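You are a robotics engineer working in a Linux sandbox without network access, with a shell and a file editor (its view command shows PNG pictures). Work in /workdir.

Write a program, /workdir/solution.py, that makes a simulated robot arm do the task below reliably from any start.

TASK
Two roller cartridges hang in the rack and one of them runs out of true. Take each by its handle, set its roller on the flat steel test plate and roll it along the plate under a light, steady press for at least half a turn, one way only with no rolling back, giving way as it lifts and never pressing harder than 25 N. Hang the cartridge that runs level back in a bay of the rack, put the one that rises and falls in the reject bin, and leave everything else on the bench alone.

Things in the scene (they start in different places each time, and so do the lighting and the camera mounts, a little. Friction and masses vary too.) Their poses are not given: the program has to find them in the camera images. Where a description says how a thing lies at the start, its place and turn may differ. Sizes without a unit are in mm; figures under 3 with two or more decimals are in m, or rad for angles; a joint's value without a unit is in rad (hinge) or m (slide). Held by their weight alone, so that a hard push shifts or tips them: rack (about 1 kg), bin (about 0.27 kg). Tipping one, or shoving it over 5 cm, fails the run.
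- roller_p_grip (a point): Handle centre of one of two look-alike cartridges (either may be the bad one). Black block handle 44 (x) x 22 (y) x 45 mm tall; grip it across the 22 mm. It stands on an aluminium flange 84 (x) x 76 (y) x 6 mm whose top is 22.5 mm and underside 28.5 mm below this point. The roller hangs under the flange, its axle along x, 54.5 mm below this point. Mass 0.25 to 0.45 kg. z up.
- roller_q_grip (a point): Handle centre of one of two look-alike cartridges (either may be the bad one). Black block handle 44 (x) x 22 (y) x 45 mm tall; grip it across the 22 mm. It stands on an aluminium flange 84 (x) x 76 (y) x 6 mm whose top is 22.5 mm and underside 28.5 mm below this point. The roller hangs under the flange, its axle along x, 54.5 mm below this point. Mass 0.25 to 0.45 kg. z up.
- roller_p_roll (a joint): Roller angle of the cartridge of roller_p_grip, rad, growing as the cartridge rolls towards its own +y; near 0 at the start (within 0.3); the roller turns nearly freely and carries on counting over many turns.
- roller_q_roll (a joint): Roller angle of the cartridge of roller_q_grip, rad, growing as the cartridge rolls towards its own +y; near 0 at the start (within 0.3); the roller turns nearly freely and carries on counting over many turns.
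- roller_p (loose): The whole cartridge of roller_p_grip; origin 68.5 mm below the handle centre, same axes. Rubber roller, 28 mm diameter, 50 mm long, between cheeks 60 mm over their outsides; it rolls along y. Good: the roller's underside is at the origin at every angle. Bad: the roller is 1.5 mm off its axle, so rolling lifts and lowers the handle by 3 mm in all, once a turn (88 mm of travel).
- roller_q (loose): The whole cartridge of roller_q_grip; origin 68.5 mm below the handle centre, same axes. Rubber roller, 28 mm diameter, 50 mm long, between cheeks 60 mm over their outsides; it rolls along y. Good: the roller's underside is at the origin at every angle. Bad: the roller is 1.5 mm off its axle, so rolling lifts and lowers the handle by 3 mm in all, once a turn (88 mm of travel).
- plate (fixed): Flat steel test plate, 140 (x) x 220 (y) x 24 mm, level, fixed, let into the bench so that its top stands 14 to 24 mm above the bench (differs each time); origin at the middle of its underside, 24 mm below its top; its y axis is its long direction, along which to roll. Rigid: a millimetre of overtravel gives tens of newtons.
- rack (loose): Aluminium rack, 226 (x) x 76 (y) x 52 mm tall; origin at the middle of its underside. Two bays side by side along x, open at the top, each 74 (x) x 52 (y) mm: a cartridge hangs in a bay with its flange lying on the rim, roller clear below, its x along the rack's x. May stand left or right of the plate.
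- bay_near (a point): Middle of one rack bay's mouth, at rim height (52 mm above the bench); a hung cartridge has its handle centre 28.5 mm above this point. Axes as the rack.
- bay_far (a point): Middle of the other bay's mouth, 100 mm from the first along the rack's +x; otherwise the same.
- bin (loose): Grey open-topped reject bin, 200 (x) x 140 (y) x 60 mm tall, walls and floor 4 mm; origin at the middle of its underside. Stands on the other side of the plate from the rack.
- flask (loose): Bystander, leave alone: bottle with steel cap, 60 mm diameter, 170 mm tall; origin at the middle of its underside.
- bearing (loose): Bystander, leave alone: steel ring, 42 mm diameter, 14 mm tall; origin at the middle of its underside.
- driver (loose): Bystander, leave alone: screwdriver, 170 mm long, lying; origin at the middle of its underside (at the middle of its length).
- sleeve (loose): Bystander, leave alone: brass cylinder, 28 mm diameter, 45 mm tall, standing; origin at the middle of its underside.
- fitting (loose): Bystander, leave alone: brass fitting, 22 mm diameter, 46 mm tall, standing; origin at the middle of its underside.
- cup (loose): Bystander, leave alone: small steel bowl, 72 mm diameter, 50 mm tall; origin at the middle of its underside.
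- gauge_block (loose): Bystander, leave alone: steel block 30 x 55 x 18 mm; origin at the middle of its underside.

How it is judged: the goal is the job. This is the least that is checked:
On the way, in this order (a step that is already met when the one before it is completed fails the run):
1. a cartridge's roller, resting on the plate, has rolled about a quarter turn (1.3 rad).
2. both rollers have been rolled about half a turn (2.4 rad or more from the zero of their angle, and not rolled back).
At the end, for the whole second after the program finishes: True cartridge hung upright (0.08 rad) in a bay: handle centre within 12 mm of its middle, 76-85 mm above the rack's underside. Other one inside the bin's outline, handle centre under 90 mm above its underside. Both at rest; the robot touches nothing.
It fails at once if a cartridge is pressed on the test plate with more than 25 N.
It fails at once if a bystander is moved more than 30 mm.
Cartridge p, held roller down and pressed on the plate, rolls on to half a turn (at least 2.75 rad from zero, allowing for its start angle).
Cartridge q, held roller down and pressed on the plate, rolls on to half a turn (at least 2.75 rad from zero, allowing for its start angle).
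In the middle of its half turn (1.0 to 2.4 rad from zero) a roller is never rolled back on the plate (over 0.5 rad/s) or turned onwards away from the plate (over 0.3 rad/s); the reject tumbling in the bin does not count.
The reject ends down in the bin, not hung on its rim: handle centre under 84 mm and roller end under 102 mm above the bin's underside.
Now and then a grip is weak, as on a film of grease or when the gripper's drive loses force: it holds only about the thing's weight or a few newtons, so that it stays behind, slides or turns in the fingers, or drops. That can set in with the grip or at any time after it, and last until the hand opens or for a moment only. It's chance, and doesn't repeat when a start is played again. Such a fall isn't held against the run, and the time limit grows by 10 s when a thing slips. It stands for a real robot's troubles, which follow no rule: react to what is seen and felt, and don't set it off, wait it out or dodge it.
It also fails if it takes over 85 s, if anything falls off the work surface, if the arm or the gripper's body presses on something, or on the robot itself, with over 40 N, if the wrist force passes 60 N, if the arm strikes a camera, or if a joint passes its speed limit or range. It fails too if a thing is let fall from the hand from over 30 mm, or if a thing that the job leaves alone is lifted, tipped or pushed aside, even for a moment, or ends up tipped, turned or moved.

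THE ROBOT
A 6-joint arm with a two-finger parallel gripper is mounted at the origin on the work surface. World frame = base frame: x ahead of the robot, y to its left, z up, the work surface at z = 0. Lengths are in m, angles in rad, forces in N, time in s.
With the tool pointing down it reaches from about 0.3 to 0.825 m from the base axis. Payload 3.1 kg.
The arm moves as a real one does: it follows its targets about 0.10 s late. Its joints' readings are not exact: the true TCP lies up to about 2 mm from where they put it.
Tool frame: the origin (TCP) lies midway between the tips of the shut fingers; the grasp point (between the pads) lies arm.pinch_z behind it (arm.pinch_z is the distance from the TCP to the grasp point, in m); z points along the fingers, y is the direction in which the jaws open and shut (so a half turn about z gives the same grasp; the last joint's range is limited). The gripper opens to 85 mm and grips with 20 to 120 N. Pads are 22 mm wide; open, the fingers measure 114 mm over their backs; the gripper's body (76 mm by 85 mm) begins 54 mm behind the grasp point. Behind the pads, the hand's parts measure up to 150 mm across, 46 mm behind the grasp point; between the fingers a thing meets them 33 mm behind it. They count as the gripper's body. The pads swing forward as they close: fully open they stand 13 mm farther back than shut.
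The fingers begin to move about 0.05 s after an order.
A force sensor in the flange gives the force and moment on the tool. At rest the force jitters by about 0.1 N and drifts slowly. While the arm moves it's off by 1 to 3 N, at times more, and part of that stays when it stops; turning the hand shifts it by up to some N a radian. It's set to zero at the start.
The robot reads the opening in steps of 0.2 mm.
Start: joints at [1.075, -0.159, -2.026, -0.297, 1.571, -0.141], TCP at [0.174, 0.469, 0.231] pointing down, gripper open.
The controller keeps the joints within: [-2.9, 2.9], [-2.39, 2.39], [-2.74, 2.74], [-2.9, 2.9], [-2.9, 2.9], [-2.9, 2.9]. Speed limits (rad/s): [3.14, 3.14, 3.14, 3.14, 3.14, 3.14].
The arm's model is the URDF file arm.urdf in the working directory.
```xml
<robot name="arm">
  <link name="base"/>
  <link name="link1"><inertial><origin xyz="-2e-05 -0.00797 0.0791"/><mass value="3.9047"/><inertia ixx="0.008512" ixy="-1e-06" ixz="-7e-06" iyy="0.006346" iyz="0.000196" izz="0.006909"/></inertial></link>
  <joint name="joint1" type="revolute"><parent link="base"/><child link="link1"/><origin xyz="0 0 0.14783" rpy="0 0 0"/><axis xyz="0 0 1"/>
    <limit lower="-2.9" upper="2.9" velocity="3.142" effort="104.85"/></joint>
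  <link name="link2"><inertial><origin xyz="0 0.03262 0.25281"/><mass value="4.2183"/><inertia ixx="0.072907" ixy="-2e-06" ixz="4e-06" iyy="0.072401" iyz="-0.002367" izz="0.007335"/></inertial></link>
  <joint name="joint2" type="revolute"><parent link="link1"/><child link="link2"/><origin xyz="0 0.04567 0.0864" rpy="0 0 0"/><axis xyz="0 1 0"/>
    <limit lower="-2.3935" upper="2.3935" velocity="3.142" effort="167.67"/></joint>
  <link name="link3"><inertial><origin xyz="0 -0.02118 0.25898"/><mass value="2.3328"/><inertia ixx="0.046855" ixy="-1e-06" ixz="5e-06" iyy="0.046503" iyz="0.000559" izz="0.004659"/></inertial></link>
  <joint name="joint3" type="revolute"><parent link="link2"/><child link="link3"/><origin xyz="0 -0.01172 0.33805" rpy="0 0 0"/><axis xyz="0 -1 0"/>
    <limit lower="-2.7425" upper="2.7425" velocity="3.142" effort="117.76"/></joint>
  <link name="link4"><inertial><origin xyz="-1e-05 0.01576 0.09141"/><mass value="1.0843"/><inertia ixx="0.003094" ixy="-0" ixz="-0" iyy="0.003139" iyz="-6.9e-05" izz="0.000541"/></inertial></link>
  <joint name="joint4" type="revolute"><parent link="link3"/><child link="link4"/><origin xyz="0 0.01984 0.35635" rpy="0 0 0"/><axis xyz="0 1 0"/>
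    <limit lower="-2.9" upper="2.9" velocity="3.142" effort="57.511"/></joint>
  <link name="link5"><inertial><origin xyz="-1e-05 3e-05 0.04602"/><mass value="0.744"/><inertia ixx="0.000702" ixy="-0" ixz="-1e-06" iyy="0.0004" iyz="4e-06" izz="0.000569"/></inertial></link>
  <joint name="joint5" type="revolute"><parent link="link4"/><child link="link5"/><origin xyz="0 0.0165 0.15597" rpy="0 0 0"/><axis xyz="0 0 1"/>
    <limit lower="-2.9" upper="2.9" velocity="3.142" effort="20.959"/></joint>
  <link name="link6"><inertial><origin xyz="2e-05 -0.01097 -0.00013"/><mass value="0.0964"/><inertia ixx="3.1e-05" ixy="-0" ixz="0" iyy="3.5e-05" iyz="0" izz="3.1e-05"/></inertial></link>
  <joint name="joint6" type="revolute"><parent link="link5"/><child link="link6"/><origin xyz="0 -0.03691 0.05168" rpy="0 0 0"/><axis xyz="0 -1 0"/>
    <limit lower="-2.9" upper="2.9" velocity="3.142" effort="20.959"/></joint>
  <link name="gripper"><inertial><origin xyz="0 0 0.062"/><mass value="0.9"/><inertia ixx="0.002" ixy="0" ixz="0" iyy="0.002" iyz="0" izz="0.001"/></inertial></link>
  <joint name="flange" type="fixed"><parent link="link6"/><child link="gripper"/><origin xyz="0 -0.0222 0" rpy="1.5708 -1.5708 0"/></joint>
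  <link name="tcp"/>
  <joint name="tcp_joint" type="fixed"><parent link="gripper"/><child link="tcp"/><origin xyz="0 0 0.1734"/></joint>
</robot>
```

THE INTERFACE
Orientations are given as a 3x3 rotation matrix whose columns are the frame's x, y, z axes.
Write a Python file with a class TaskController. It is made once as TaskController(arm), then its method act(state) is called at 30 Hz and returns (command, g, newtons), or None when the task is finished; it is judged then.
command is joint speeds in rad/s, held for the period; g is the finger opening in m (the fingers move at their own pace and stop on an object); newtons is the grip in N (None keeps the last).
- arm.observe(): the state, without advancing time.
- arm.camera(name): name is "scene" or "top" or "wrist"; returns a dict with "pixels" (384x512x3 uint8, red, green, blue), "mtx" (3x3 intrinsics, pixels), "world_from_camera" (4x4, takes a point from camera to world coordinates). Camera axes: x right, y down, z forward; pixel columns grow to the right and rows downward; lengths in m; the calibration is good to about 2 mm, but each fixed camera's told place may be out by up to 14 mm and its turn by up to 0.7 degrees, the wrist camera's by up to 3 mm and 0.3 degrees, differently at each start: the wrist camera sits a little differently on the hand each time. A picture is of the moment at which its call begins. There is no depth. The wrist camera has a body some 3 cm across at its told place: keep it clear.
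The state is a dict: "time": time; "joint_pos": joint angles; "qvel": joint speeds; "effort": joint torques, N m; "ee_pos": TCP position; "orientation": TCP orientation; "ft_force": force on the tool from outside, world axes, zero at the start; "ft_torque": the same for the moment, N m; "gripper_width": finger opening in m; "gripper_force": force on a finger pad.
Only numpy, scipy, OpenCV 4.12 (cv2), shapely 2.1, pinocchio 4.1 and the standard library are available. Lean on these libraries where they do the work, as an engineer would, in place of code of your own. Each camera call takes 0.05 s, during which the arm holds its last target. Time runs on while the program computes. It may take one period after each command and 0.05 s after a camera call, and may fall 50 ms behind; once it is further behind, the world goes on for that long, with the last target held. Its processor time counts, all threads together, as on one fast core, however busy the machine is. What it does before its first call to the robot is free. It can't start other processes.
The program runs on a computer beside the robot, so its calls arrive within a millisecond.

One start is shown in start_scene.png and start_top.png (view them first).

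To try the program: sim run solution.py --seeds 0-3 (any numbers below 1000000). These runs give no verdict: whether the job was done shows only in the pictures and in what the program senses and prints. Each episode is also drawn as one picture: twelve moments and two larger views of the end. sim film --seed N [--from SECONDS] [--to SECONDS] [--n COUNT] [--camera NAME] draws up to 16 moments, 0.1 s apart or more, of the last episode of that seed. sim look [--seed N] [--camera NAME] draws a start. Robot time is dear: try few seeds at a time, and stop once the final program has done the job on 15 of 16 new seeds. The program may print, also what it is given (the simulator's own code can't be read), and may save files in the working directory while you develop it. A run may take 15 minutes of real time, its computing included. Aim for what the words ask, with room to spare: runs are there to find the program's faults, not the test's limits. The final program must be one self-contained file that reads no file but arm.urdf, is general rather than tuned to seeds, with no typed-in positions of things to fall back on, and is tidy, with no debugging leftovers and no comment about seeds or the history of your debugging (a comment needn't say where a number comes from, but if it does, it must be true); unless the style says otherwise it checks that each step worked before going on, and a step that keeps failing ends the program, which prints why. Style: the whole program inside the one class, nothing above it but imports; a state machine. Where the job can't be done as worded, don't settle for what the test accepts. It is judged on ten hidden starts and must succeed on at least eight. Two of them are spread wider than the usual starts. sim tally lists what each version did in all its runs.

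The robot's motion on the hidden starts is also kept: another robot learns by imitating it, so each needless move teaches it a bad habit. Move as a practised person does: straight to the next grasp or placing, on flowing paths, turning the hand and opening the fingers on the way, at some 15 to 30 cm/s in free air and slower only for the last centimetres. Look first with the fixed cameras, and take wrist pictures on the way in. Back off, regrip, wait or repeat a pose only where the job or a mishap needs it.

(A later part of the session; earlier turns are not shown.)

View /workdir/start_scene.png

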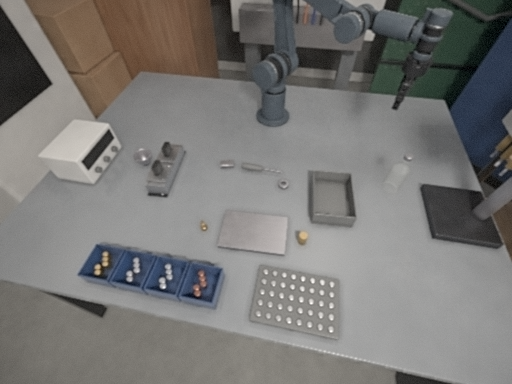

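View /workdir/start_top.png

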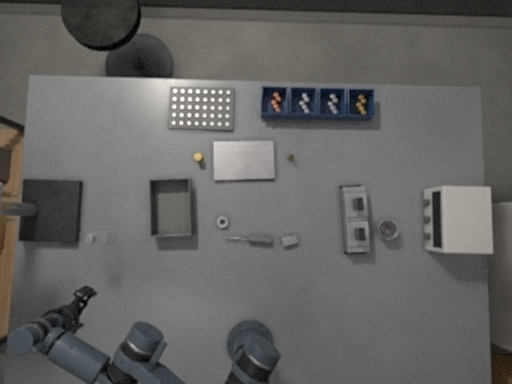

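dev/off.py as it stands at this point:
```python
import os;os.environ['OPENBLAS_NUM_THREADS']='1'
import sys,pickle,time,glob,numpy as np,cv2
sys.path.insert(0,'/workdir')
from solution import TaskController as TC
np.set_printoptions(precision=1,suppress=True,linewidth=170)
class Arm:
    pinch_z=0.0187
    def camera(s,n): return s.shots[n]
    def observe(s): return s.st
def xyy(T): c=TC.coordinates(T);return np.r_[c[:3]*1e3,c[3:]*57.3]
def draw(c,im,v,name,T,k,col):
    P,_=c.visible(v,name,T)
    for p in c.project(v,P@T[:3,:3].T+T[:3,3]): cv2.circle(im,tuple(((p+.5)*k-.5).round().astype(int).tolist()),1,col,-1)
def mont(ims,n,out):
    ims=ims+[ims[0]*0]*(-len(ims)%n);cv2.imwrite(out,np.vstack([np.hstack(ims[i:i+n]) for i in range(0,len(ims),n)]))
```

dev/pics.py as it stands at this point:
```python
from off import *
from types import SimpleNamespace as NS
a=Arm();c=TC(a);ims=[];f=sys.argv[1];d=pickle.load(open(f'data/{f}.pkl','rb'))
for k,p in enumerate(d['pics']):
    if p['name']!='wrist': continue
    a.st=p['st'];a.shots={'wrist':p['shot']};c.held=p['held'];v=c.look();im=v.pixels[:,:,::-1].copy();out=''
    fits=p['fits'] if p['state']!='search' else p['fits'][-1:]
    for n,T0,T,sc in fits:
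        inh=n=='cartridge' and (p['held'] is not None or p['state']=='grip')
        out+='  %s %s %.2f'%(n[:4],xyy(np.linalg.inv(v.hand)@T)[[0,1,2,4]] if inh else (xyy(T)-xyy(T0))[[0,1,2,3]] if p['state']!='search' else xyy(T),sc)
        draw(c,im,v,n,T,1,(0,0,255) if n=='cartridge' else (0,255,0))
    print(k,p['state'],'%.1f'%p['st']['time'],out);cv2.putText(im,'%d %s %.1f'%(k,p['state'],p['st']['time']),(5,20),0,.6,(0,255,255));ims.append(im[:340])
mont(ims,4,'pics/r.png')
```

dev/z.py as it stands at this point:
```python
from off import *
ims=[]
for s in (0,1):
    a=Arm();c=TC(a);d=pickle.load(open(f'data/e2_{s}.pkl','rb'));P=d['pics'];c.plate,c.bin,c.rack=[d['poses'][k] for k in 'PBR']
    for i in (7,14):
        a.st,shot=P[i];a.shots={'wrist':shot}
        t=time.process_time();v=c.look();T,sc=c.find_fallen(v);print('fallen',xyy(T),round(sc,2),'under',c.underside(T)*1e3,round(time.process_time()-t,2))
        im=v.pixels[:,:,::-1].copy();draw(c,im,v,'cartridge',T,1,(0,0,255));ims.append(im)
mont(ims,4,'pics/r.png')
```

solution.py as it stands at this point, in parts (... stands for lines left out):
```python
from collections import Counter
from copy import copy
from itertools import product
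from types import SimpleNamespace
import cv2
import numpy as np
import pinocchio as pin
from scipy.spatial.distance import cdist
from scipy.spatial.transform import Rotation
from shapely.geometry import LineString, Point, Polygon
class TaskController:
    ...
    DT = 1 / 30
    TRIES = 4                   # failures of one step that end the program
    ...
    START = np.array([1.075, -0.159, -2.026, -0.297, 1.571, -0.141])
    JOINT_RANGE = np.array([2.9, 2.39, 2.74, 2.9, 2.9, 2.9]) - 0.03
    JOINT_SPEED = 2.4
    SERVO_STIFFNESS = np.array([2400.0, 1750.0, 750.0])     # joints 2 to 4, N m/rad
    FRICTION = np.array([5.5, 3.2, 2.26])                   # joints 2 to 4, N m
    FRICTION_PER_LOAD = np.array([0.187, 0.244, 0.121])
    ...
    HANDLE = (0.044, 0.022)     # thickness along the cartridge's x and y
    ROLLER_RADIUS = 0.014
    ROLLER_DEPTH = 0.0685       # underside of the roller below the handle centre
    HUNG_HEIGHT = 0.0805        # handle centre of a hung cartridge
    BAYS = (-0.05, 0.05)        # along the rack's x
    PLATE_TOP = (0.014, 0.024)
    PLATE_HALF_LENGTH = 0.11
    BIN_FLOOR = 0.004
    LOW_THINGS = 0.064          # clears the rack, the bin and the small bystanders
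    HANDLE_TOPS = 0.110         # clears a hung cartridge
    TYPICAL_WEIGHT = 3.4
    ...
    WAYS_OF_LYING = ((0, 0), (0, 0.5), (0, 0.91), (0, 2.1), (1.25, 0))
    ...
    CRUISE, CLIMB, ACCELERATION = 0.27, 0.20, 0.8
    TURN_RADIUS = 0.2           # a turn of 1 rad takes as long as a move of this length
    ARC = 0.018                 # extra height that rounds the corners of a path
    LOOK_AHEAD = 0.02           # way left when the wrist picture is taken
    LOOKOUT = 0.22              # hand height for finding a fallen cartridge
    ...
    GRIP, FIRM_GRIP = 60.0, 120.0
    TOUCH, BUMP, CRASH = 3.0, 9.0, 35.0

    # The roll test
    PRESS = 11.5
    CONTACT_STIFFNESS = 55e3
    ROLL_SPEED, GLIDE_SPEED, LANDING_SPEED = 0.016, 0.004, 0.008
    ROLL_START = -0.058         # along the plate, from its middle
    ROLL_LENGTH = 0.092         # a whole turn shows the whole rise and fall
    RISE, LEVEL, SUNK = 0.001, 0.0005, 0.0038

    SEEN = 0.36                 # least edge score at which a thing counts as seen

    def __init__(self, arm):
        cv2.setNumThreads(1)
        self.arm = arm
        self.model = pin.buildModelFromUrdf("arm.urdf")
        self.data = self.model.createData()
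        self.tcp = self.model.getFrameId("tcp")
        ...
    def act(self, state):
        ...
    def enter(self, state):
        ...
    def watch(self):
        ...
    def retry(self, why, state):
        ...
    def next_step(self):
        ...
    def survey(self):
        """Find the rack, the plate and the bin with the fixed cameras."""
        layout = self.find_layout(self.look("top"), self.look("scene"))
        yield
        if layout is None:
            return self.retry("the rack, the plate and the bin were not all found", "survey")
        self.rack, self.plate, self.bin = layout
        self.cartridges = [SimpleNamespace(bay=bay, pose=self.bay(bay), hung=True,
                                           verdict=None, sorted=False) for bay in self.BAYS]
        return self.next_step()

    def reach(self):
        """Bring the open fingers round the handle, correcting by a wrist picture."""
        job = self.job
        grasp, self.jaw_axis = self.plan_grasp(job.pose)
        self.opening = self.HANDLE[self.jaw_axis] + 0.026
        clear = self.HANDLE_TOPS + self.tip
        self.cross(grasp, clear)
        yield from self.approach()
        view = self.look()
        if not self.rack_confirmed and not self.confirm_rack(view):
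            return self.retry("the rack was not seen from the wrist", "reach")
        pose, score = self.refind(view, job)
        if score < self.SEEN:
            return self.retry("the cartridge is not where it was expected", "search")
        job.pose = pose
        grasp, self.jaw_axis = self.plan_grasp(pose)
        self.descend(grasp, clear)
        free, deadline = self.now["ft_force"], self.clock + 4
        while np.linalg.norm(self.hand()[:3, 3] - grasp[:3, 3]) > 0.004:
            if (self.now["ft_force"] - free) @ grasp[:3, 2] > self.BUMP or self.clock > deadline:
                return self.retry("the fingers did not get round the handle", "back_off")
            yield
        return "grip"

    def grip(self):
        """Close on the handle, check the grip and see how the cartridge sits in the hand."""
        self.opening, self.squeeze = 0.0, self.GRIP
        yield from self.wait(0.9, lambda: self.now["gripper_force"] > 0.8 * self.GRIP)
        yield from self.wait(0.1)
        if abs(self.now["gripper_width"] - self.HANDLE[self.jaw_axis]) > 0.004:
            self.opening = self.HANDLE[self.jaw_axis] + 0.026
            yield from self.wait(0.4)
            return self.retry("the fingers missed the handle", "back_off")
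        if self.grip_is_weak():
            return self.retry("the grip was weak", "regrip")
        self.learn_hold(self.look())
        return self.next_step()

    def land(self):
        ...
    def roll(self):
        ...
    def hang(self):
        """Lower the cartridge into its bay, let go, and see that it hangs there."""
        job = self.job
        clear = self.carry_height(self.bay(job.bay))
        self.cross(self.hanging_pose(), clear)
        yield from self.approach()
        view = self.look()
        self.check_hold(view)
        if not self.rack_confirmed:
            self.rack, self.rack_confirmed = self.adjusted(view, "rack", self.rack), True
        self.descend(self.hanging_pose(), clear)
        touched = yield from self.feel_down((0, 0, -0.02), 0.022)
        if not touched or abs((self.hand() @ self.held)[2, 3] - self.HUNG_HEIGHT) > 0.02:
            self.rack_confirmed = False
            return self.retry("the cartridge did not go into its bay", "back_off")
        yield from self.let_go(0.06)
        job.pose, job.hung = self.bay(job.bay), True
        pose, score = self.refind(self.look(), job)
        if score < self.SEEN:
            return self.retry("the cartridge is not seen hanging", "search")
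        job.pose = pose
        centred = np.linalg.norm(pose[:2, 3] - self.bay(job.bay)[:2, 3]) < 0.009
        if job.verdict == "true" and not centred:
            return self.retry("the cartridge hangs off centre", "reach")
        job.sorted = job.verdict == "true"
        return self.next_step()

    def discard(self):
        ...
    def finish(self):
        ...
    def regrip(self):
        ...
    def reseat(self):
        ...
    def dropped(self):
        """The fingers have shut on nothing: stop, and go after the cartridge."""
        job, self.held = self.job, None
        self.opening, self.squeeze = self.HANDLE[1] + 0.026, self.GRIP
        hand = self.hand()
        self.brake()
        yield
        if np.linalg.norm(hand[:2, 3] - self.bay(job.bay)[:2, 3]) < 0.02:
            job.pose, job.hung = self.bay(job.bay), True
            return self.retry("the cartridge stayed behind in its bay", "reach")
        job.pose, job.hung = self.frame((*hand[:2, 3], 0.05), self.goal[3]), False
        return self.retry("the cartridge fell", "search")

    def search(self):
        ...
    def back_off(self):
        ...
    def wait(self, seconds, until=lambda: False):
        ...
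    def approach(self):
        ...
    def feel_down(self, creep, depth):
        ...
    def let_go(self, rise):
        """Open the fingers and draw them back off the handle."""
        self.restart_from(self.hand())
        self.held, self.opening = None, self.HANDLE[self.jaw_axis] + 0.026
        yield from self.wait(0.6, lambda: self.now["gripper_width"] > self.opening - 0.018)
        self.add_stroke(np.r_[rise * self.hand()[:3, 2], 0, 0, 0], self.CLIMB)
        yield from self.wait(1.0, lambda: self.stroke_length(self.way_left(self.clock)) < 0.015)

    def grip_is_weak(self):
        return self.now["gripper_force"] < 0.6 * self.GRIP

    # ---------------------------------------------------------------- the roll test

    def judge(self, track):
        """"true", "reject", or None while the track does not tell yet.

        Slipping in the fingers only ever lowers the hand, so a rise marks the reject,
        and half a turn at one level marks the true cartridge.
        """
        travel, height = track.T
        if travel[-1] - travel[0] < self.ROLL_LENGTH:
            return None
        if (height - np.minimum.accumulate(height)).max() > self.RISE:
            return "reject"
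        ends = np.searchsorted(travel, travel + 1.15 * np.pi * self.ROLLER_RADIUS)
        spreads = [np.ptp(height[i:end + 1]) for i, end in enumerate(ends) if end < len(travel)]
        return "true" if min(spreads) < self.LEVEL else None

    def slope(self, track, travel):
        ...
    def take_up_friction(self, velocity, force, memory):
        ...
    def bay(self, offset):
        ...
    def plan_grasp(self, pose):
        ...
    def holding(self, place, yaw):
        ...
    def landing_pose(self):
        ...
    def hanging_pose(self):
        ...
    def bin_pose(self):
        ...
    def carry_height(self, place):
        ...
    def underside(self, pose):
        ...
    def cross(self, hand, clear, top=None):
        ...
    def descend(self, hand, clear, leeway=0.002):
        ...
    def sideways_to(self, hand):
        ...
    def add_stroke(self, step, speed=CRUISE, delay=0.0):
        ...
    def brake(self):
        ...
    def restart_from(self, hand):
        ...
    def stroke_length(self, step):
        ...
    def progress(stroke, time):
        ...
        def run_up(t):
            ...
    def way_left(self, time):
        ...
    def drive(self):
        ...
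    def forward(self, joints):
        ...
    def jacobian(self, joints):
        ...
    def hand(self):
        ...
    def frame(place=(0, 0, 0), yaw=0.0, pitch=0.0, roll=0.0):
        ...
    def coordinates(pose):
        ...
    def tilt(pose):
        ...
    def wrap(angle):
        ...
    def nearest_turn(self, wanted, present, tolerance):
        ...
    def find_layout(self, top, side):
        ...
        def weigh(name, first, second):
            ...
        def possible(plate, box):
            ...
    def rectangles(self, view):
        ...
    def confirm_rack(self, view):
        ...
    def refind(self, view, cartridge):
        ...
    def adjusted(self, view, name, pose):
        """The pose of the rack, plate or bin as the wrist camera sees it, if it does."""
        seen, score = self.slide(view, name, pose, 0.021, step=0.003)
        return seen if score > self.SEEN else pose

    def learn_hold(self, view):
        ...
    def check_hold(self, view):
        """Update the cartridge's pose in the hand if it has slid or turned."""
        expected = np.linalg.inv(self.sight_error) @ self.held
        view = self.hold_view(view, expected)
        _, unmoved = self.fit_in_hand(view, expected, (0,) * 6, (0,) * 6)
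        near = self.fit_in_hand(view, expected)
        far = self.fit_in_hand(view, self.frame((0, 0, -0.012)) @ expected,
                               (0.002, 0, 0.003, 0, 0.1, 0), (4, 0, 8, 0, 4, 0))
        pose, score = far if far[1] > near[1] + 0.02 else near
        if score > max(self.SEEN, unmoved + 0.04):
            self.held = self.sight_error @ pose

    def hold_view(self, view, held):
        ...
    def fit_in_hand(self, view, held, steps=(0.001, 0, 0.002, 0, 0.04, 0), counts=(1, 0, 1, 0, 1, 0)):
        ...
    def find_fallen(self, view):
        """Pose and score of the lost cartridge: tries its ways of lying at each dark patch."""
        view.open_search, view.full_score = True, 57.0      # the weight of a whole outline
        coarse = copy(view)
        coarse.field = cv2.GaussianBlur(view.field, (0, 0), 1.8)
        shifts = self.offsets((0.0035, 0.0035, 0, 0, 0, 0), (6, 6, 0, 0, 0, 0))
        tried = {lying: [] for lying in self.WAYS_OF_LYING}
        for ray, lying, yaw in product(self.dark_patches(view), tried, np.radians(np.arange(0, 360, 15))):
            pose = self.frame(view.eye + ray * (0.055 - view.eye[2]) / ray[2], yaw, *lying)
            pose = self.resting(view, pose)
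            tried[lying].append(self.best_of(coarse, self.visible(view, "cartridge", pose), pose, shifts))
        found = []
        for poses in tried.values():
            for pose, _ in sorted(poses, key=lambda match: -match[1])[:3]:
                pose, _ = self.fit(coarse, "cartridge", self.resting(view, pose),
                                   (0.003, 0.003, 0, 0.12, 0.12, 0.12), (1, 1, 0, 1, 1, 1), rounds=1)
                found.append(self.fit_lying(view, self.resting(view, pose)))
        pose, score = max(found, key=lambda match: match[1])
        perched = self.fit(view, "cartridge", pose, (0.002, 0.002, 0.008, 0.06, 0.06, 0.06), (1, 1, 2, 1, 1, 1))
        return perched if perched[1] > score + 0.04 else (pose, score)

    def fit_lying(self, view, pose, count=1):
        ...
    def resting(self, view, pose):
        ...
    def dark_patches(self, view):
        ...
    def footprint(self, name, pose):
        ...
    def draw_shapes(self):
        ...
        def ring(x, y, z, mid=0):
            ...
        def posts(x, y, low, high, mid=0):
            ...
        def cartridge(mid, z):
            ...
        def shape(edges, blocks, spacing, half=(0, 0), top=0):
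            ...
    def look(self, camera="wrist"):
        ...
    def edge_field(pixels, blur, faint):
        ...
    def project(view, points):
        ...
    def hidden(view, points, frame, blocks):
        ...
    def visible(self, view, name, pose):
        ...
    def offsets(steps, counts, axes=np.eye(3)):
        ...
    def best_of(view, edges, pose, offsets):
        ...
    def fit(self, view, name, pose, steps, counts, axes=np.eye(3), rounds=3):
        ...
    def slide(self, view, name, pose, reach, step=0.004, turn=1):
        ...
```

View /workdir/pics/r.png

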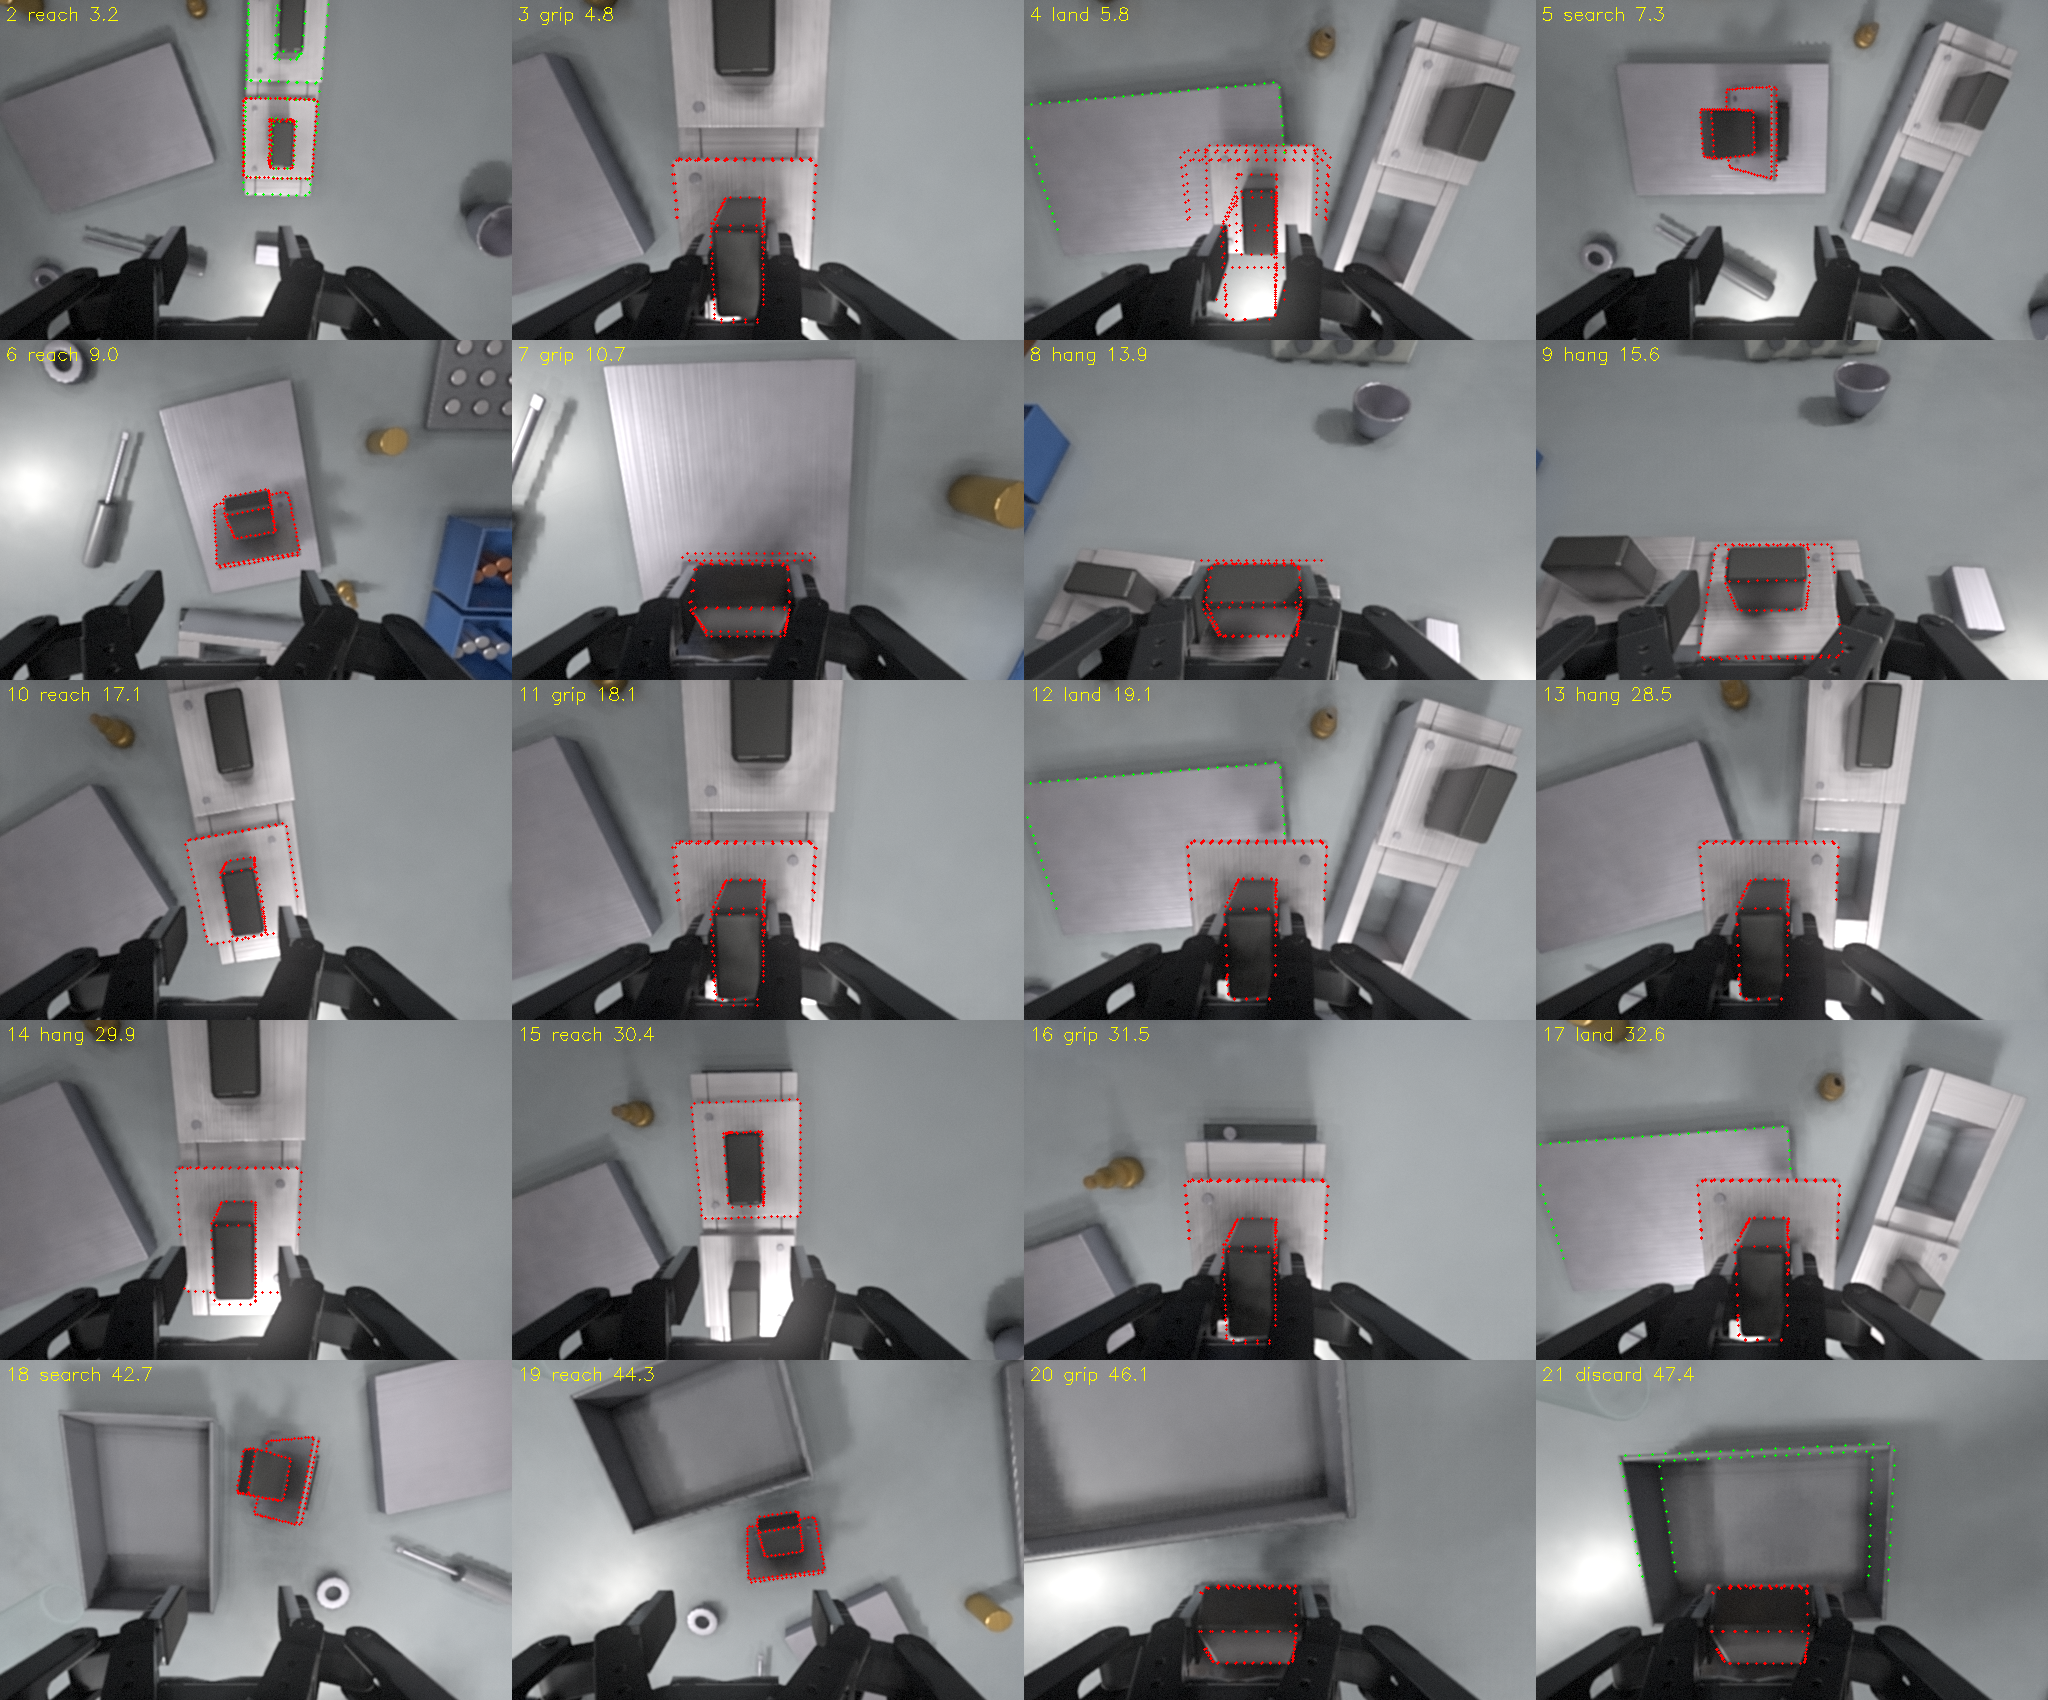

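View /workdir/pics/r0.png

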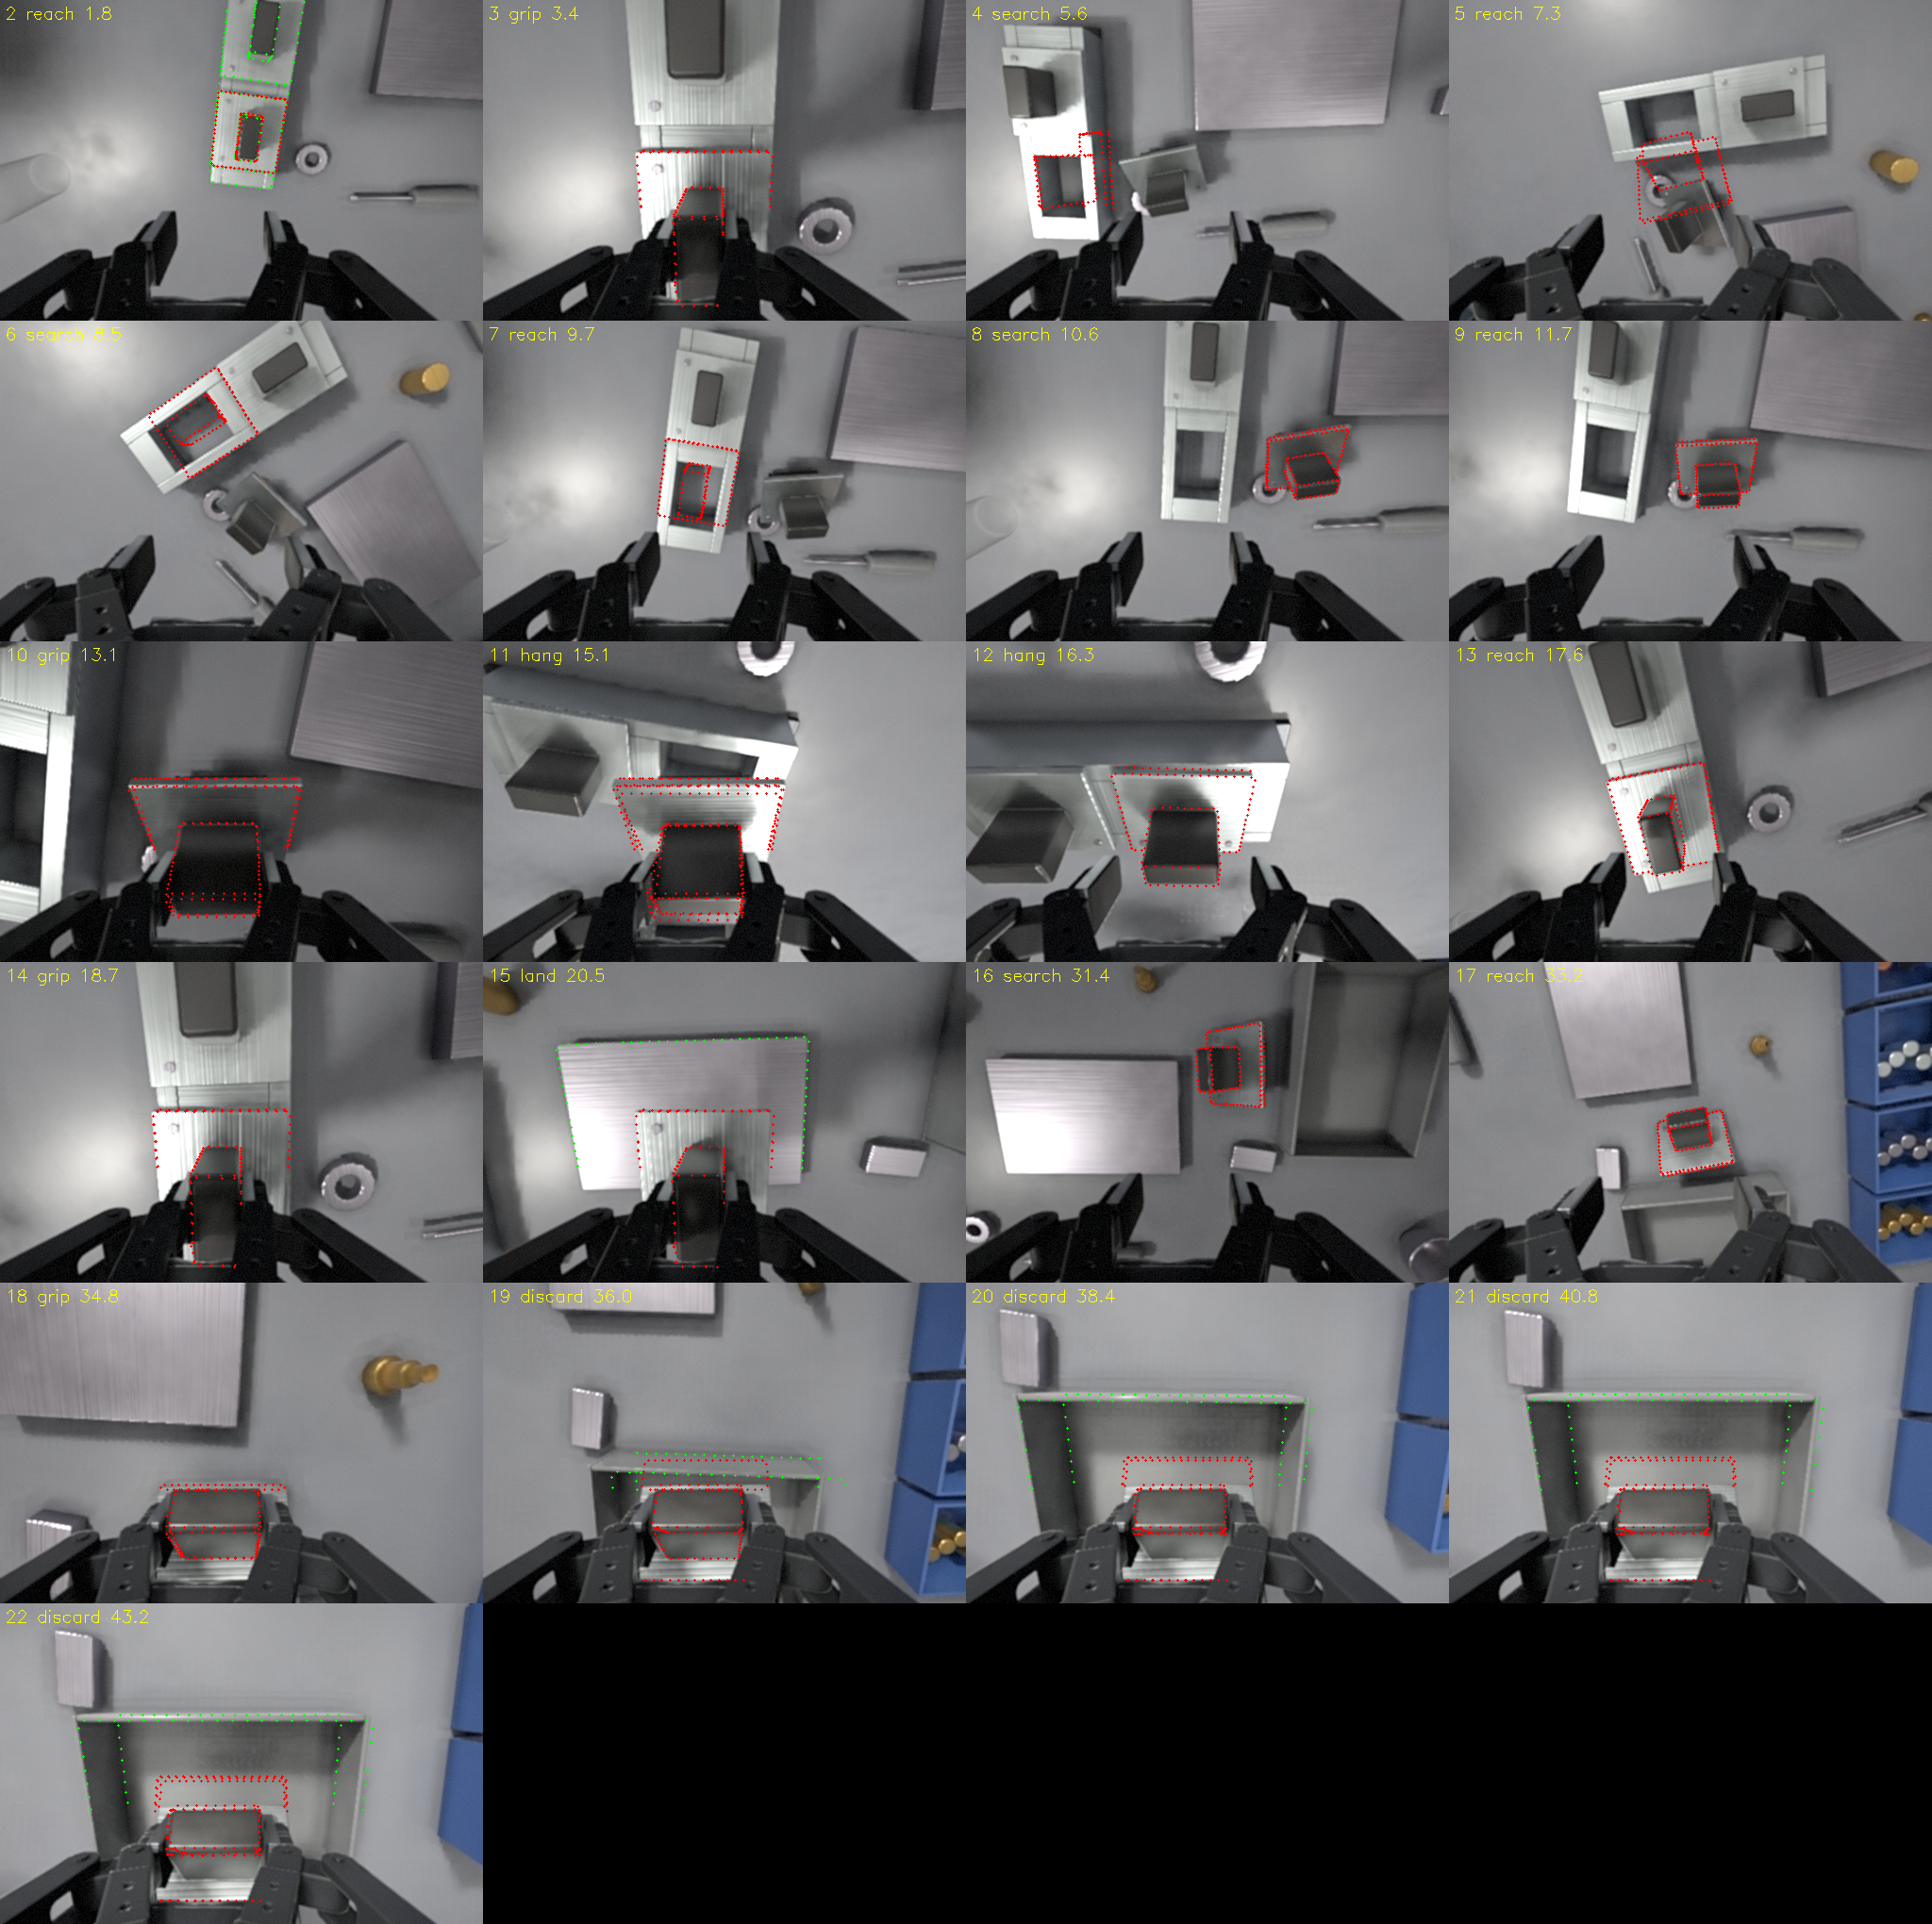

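```bash
cd /workdir; python3 - <<'E'
s=open('solution.py').read()
def rep(a,b):
    global s
    assert s.count(a)==1,(a,s.count(a));s=s.replace(a,b)
rep("""        view.open_search, view.full_score = True, 57.0      # the weight of a whole outline
""","""        hung = self.slide(view, "cartridge", self.bay(self.job.bay), 0.012, step=0.002)
        if hung[1] > self.SURE:
            return hung
        view.open_search, view.full_score = True, 57.0      # the weight of a whole outline
        for name, pose in (("rack", self.rack), ("plate", self.plate), ("bin", self.bin)):
            for point in self.project(view, self.visible(view, name, pose)[0] @ pose[:3, :3].T + pose[:3, 3]):
                cv2.circle(view.field, point.round().astype(int), 5, (0, 0), -1)     # known edges
""")
rep("""    SEEN = 0.36                 # least edge score at which a thing counts as seen
""","""    SEEN, SURE = 0.36, 0.45     # edge scores: worth going by, and beyond doubt
""")
rep("""        seen, score = self.slide(view, name, pose, 0.021, step=0.003)
        return seen if score > self.SEEN else pose""","""        seen, score = self.slide(view, name, pose, 0.018, step=0.003)
        in_view = len(self.visible(view, name, pose)[0]) / len(self.shapes[name].points)
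        return seen if score > self.SURE and in_view > 0.18 else pose""")
rep('''slid or turned."""
''','''slid or turned."""
        if self.jaw_axis != 1:              # too little of it shows between the fingers
            return
''')
rep("""        job.pose = pose
        grasp, self.jaw_axis = self.plan_grasp(pose)
""","""        self.note(pose)
        if job.sorted:
            return self.next_step()
        grasp, self.jaw_axis = self.plan_grasp(pose)
""")
rep("""        if score < self.SEEN:
            return self.retry("the cartridge is not where""","""        if score < (self.SURE if job.hung else self.SEEN):
            return self.retry("the cartridge is not where""")
rep("""        if score < self.SEEN:
            return self.retry("the cartridge is not seen hanging", "search")
        job.pose = pose
        centred = np.linalg.norm(pose[:2, 3] - self.bay(job.bay)[:2, 3]) < 0.009
        if job.verdict == "true" and not centred:
            return self.retry("the cartridge hangs off centre", "reach")
        job.sorted = job.verdict == "true"
""","""        if score < self.SEEN:
            return self.retry("the cartridge is not seen hanging", "search")
        self.note(pose)
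        if job.verdict == "true" and not job.sorted:
            return self.retry("the cartridge hangs off centre", "reach")
""")
a=s.index("        job.pose = pose\n        job.hung = self.tilt");b=s.index("        return self.next_step()",a)
s=s[:a]+"        self.note(pose)\n"+s[b:]
rep("""    def grip_is_weak(self):""",'''    def note(self, pose):
        """Record where the cartridge was seen, and whether that is where it belongs."""
        job = self.job
        job.hung = self.tilt(pose) < 0.15 and abs(pose[2, 3] - self.HUNG_HEIGHT) < 0.01
        job.pose = self.frame((*pose[:2, 3], self.HUNG_HEIGHT), self.coordinates(pose)[3]) if job.hung else pose
        if job.verdict == "true":
            job.sorted = job.hung and np.linalg.norm((pose - self.bay(job.bay))[:2, 3]) < 0.008
        elif job.verdict == "reject":
            job.sorted = pose[2, 3] < 0.07 and self.footprint("bin", self.bin).contains(Point(pose[:2, 3]))

    def grip_is_weak(self):''')
rep("verdict=None, sorted=False)","fell=False,\n                                           verdict=None, sorted=False)")
rep("hung=True,\n                                           fell=False,","hung=True, fell=False,")
rep("""self.goal[3]), False
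        return self.retry("the cartridge fell\"""","""self.goal[3]), False
        job.fell = True
        return self.retry("the cartridge fell\"""")
rep("""        if travel[-1] - travel[0] < self.ROLL_LENGTH:
            return None""","""        if travel[-1] - travel[0] < self.ROLL_LENGTH + self.job.fell * self.ROLL_EXTRA:
            return None""")
rep("""    RISE, LEVEL""","""    ROLL_EXTRA = 0.035          # for a roller that a fall may have turned backwards
    RISE, LEVEL""")
open('solution.py','w').write(s)
E
cp data/b_4.pkl data/f_4.pkl; cp data/b_5.pkl data/f_5.pkl
cat > dev/fal.py <<'E'
from off import *
from types import SimpleNamespace as NS
ims=[]
for f in sys.argv[1:]:
    d=pickle.load(open(f'data/{f}.pkl','rb'))
    for k,p in enumerate(d['pics']):
        if p['state']!='search': continue
        a=Arm();c=TC(a);a.st=p['st'];a.shots={'wrist':p['shot']}
        c.rack,c.plate,c.bin,c.plate_top=p['rack'],p['plate'],p['bin'],p['plate_top'];c.cartridges=[NS(**k) for k in p['carts']];c.job=c.cartridges[p['job']]
        t=time.process_time();v=c.look();T,sc=c.find_fallen(v);print(f,k,xyy(T),round(sc,2),'under %.1f'%(c.underside(T)*1e3),round(time.process_time()-t,2))
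        im=v.pixels[:,:,::-1].copy();draw(c,im,v,'cartridge',T,1,(0,0,255));cv2.putText(im,'%s %d %.2f'%(f,k,sc),(5,20),0,.6,(0,255,255));ims.append(im[:270])
mont(ims,4,'pics/r.png')
E
python3 dev/fal.py f_4 f_5
```

View /workdir/pics/r.png

```text
f_4 5 [ 569.6   -9.    69.3 -167.    -1.2   45.4] 0.55 under 16.5 0.54
f_4 18 [507.7 230.4  37.5 171.8  -5.6  57.2] 0.52 under -13.3 0.52
f_5 4 [555.  169.9  62.  172.   -4.5  32.7] 0.27 under 0.4 0.51
f_5 6 [442.  105.   57.6 -83.7  -0.3  35.8] 0.44 under -0.8 0.53
f_5 8 [441.9 104.4  57.8 -84.3   0.3  35.5] 0.52 under -0.7 0.55
f_5 16 [ 616.2 -208.8   40.4 -179.7   -0.2   44.6] 0.58 under -12.5 0.53
```

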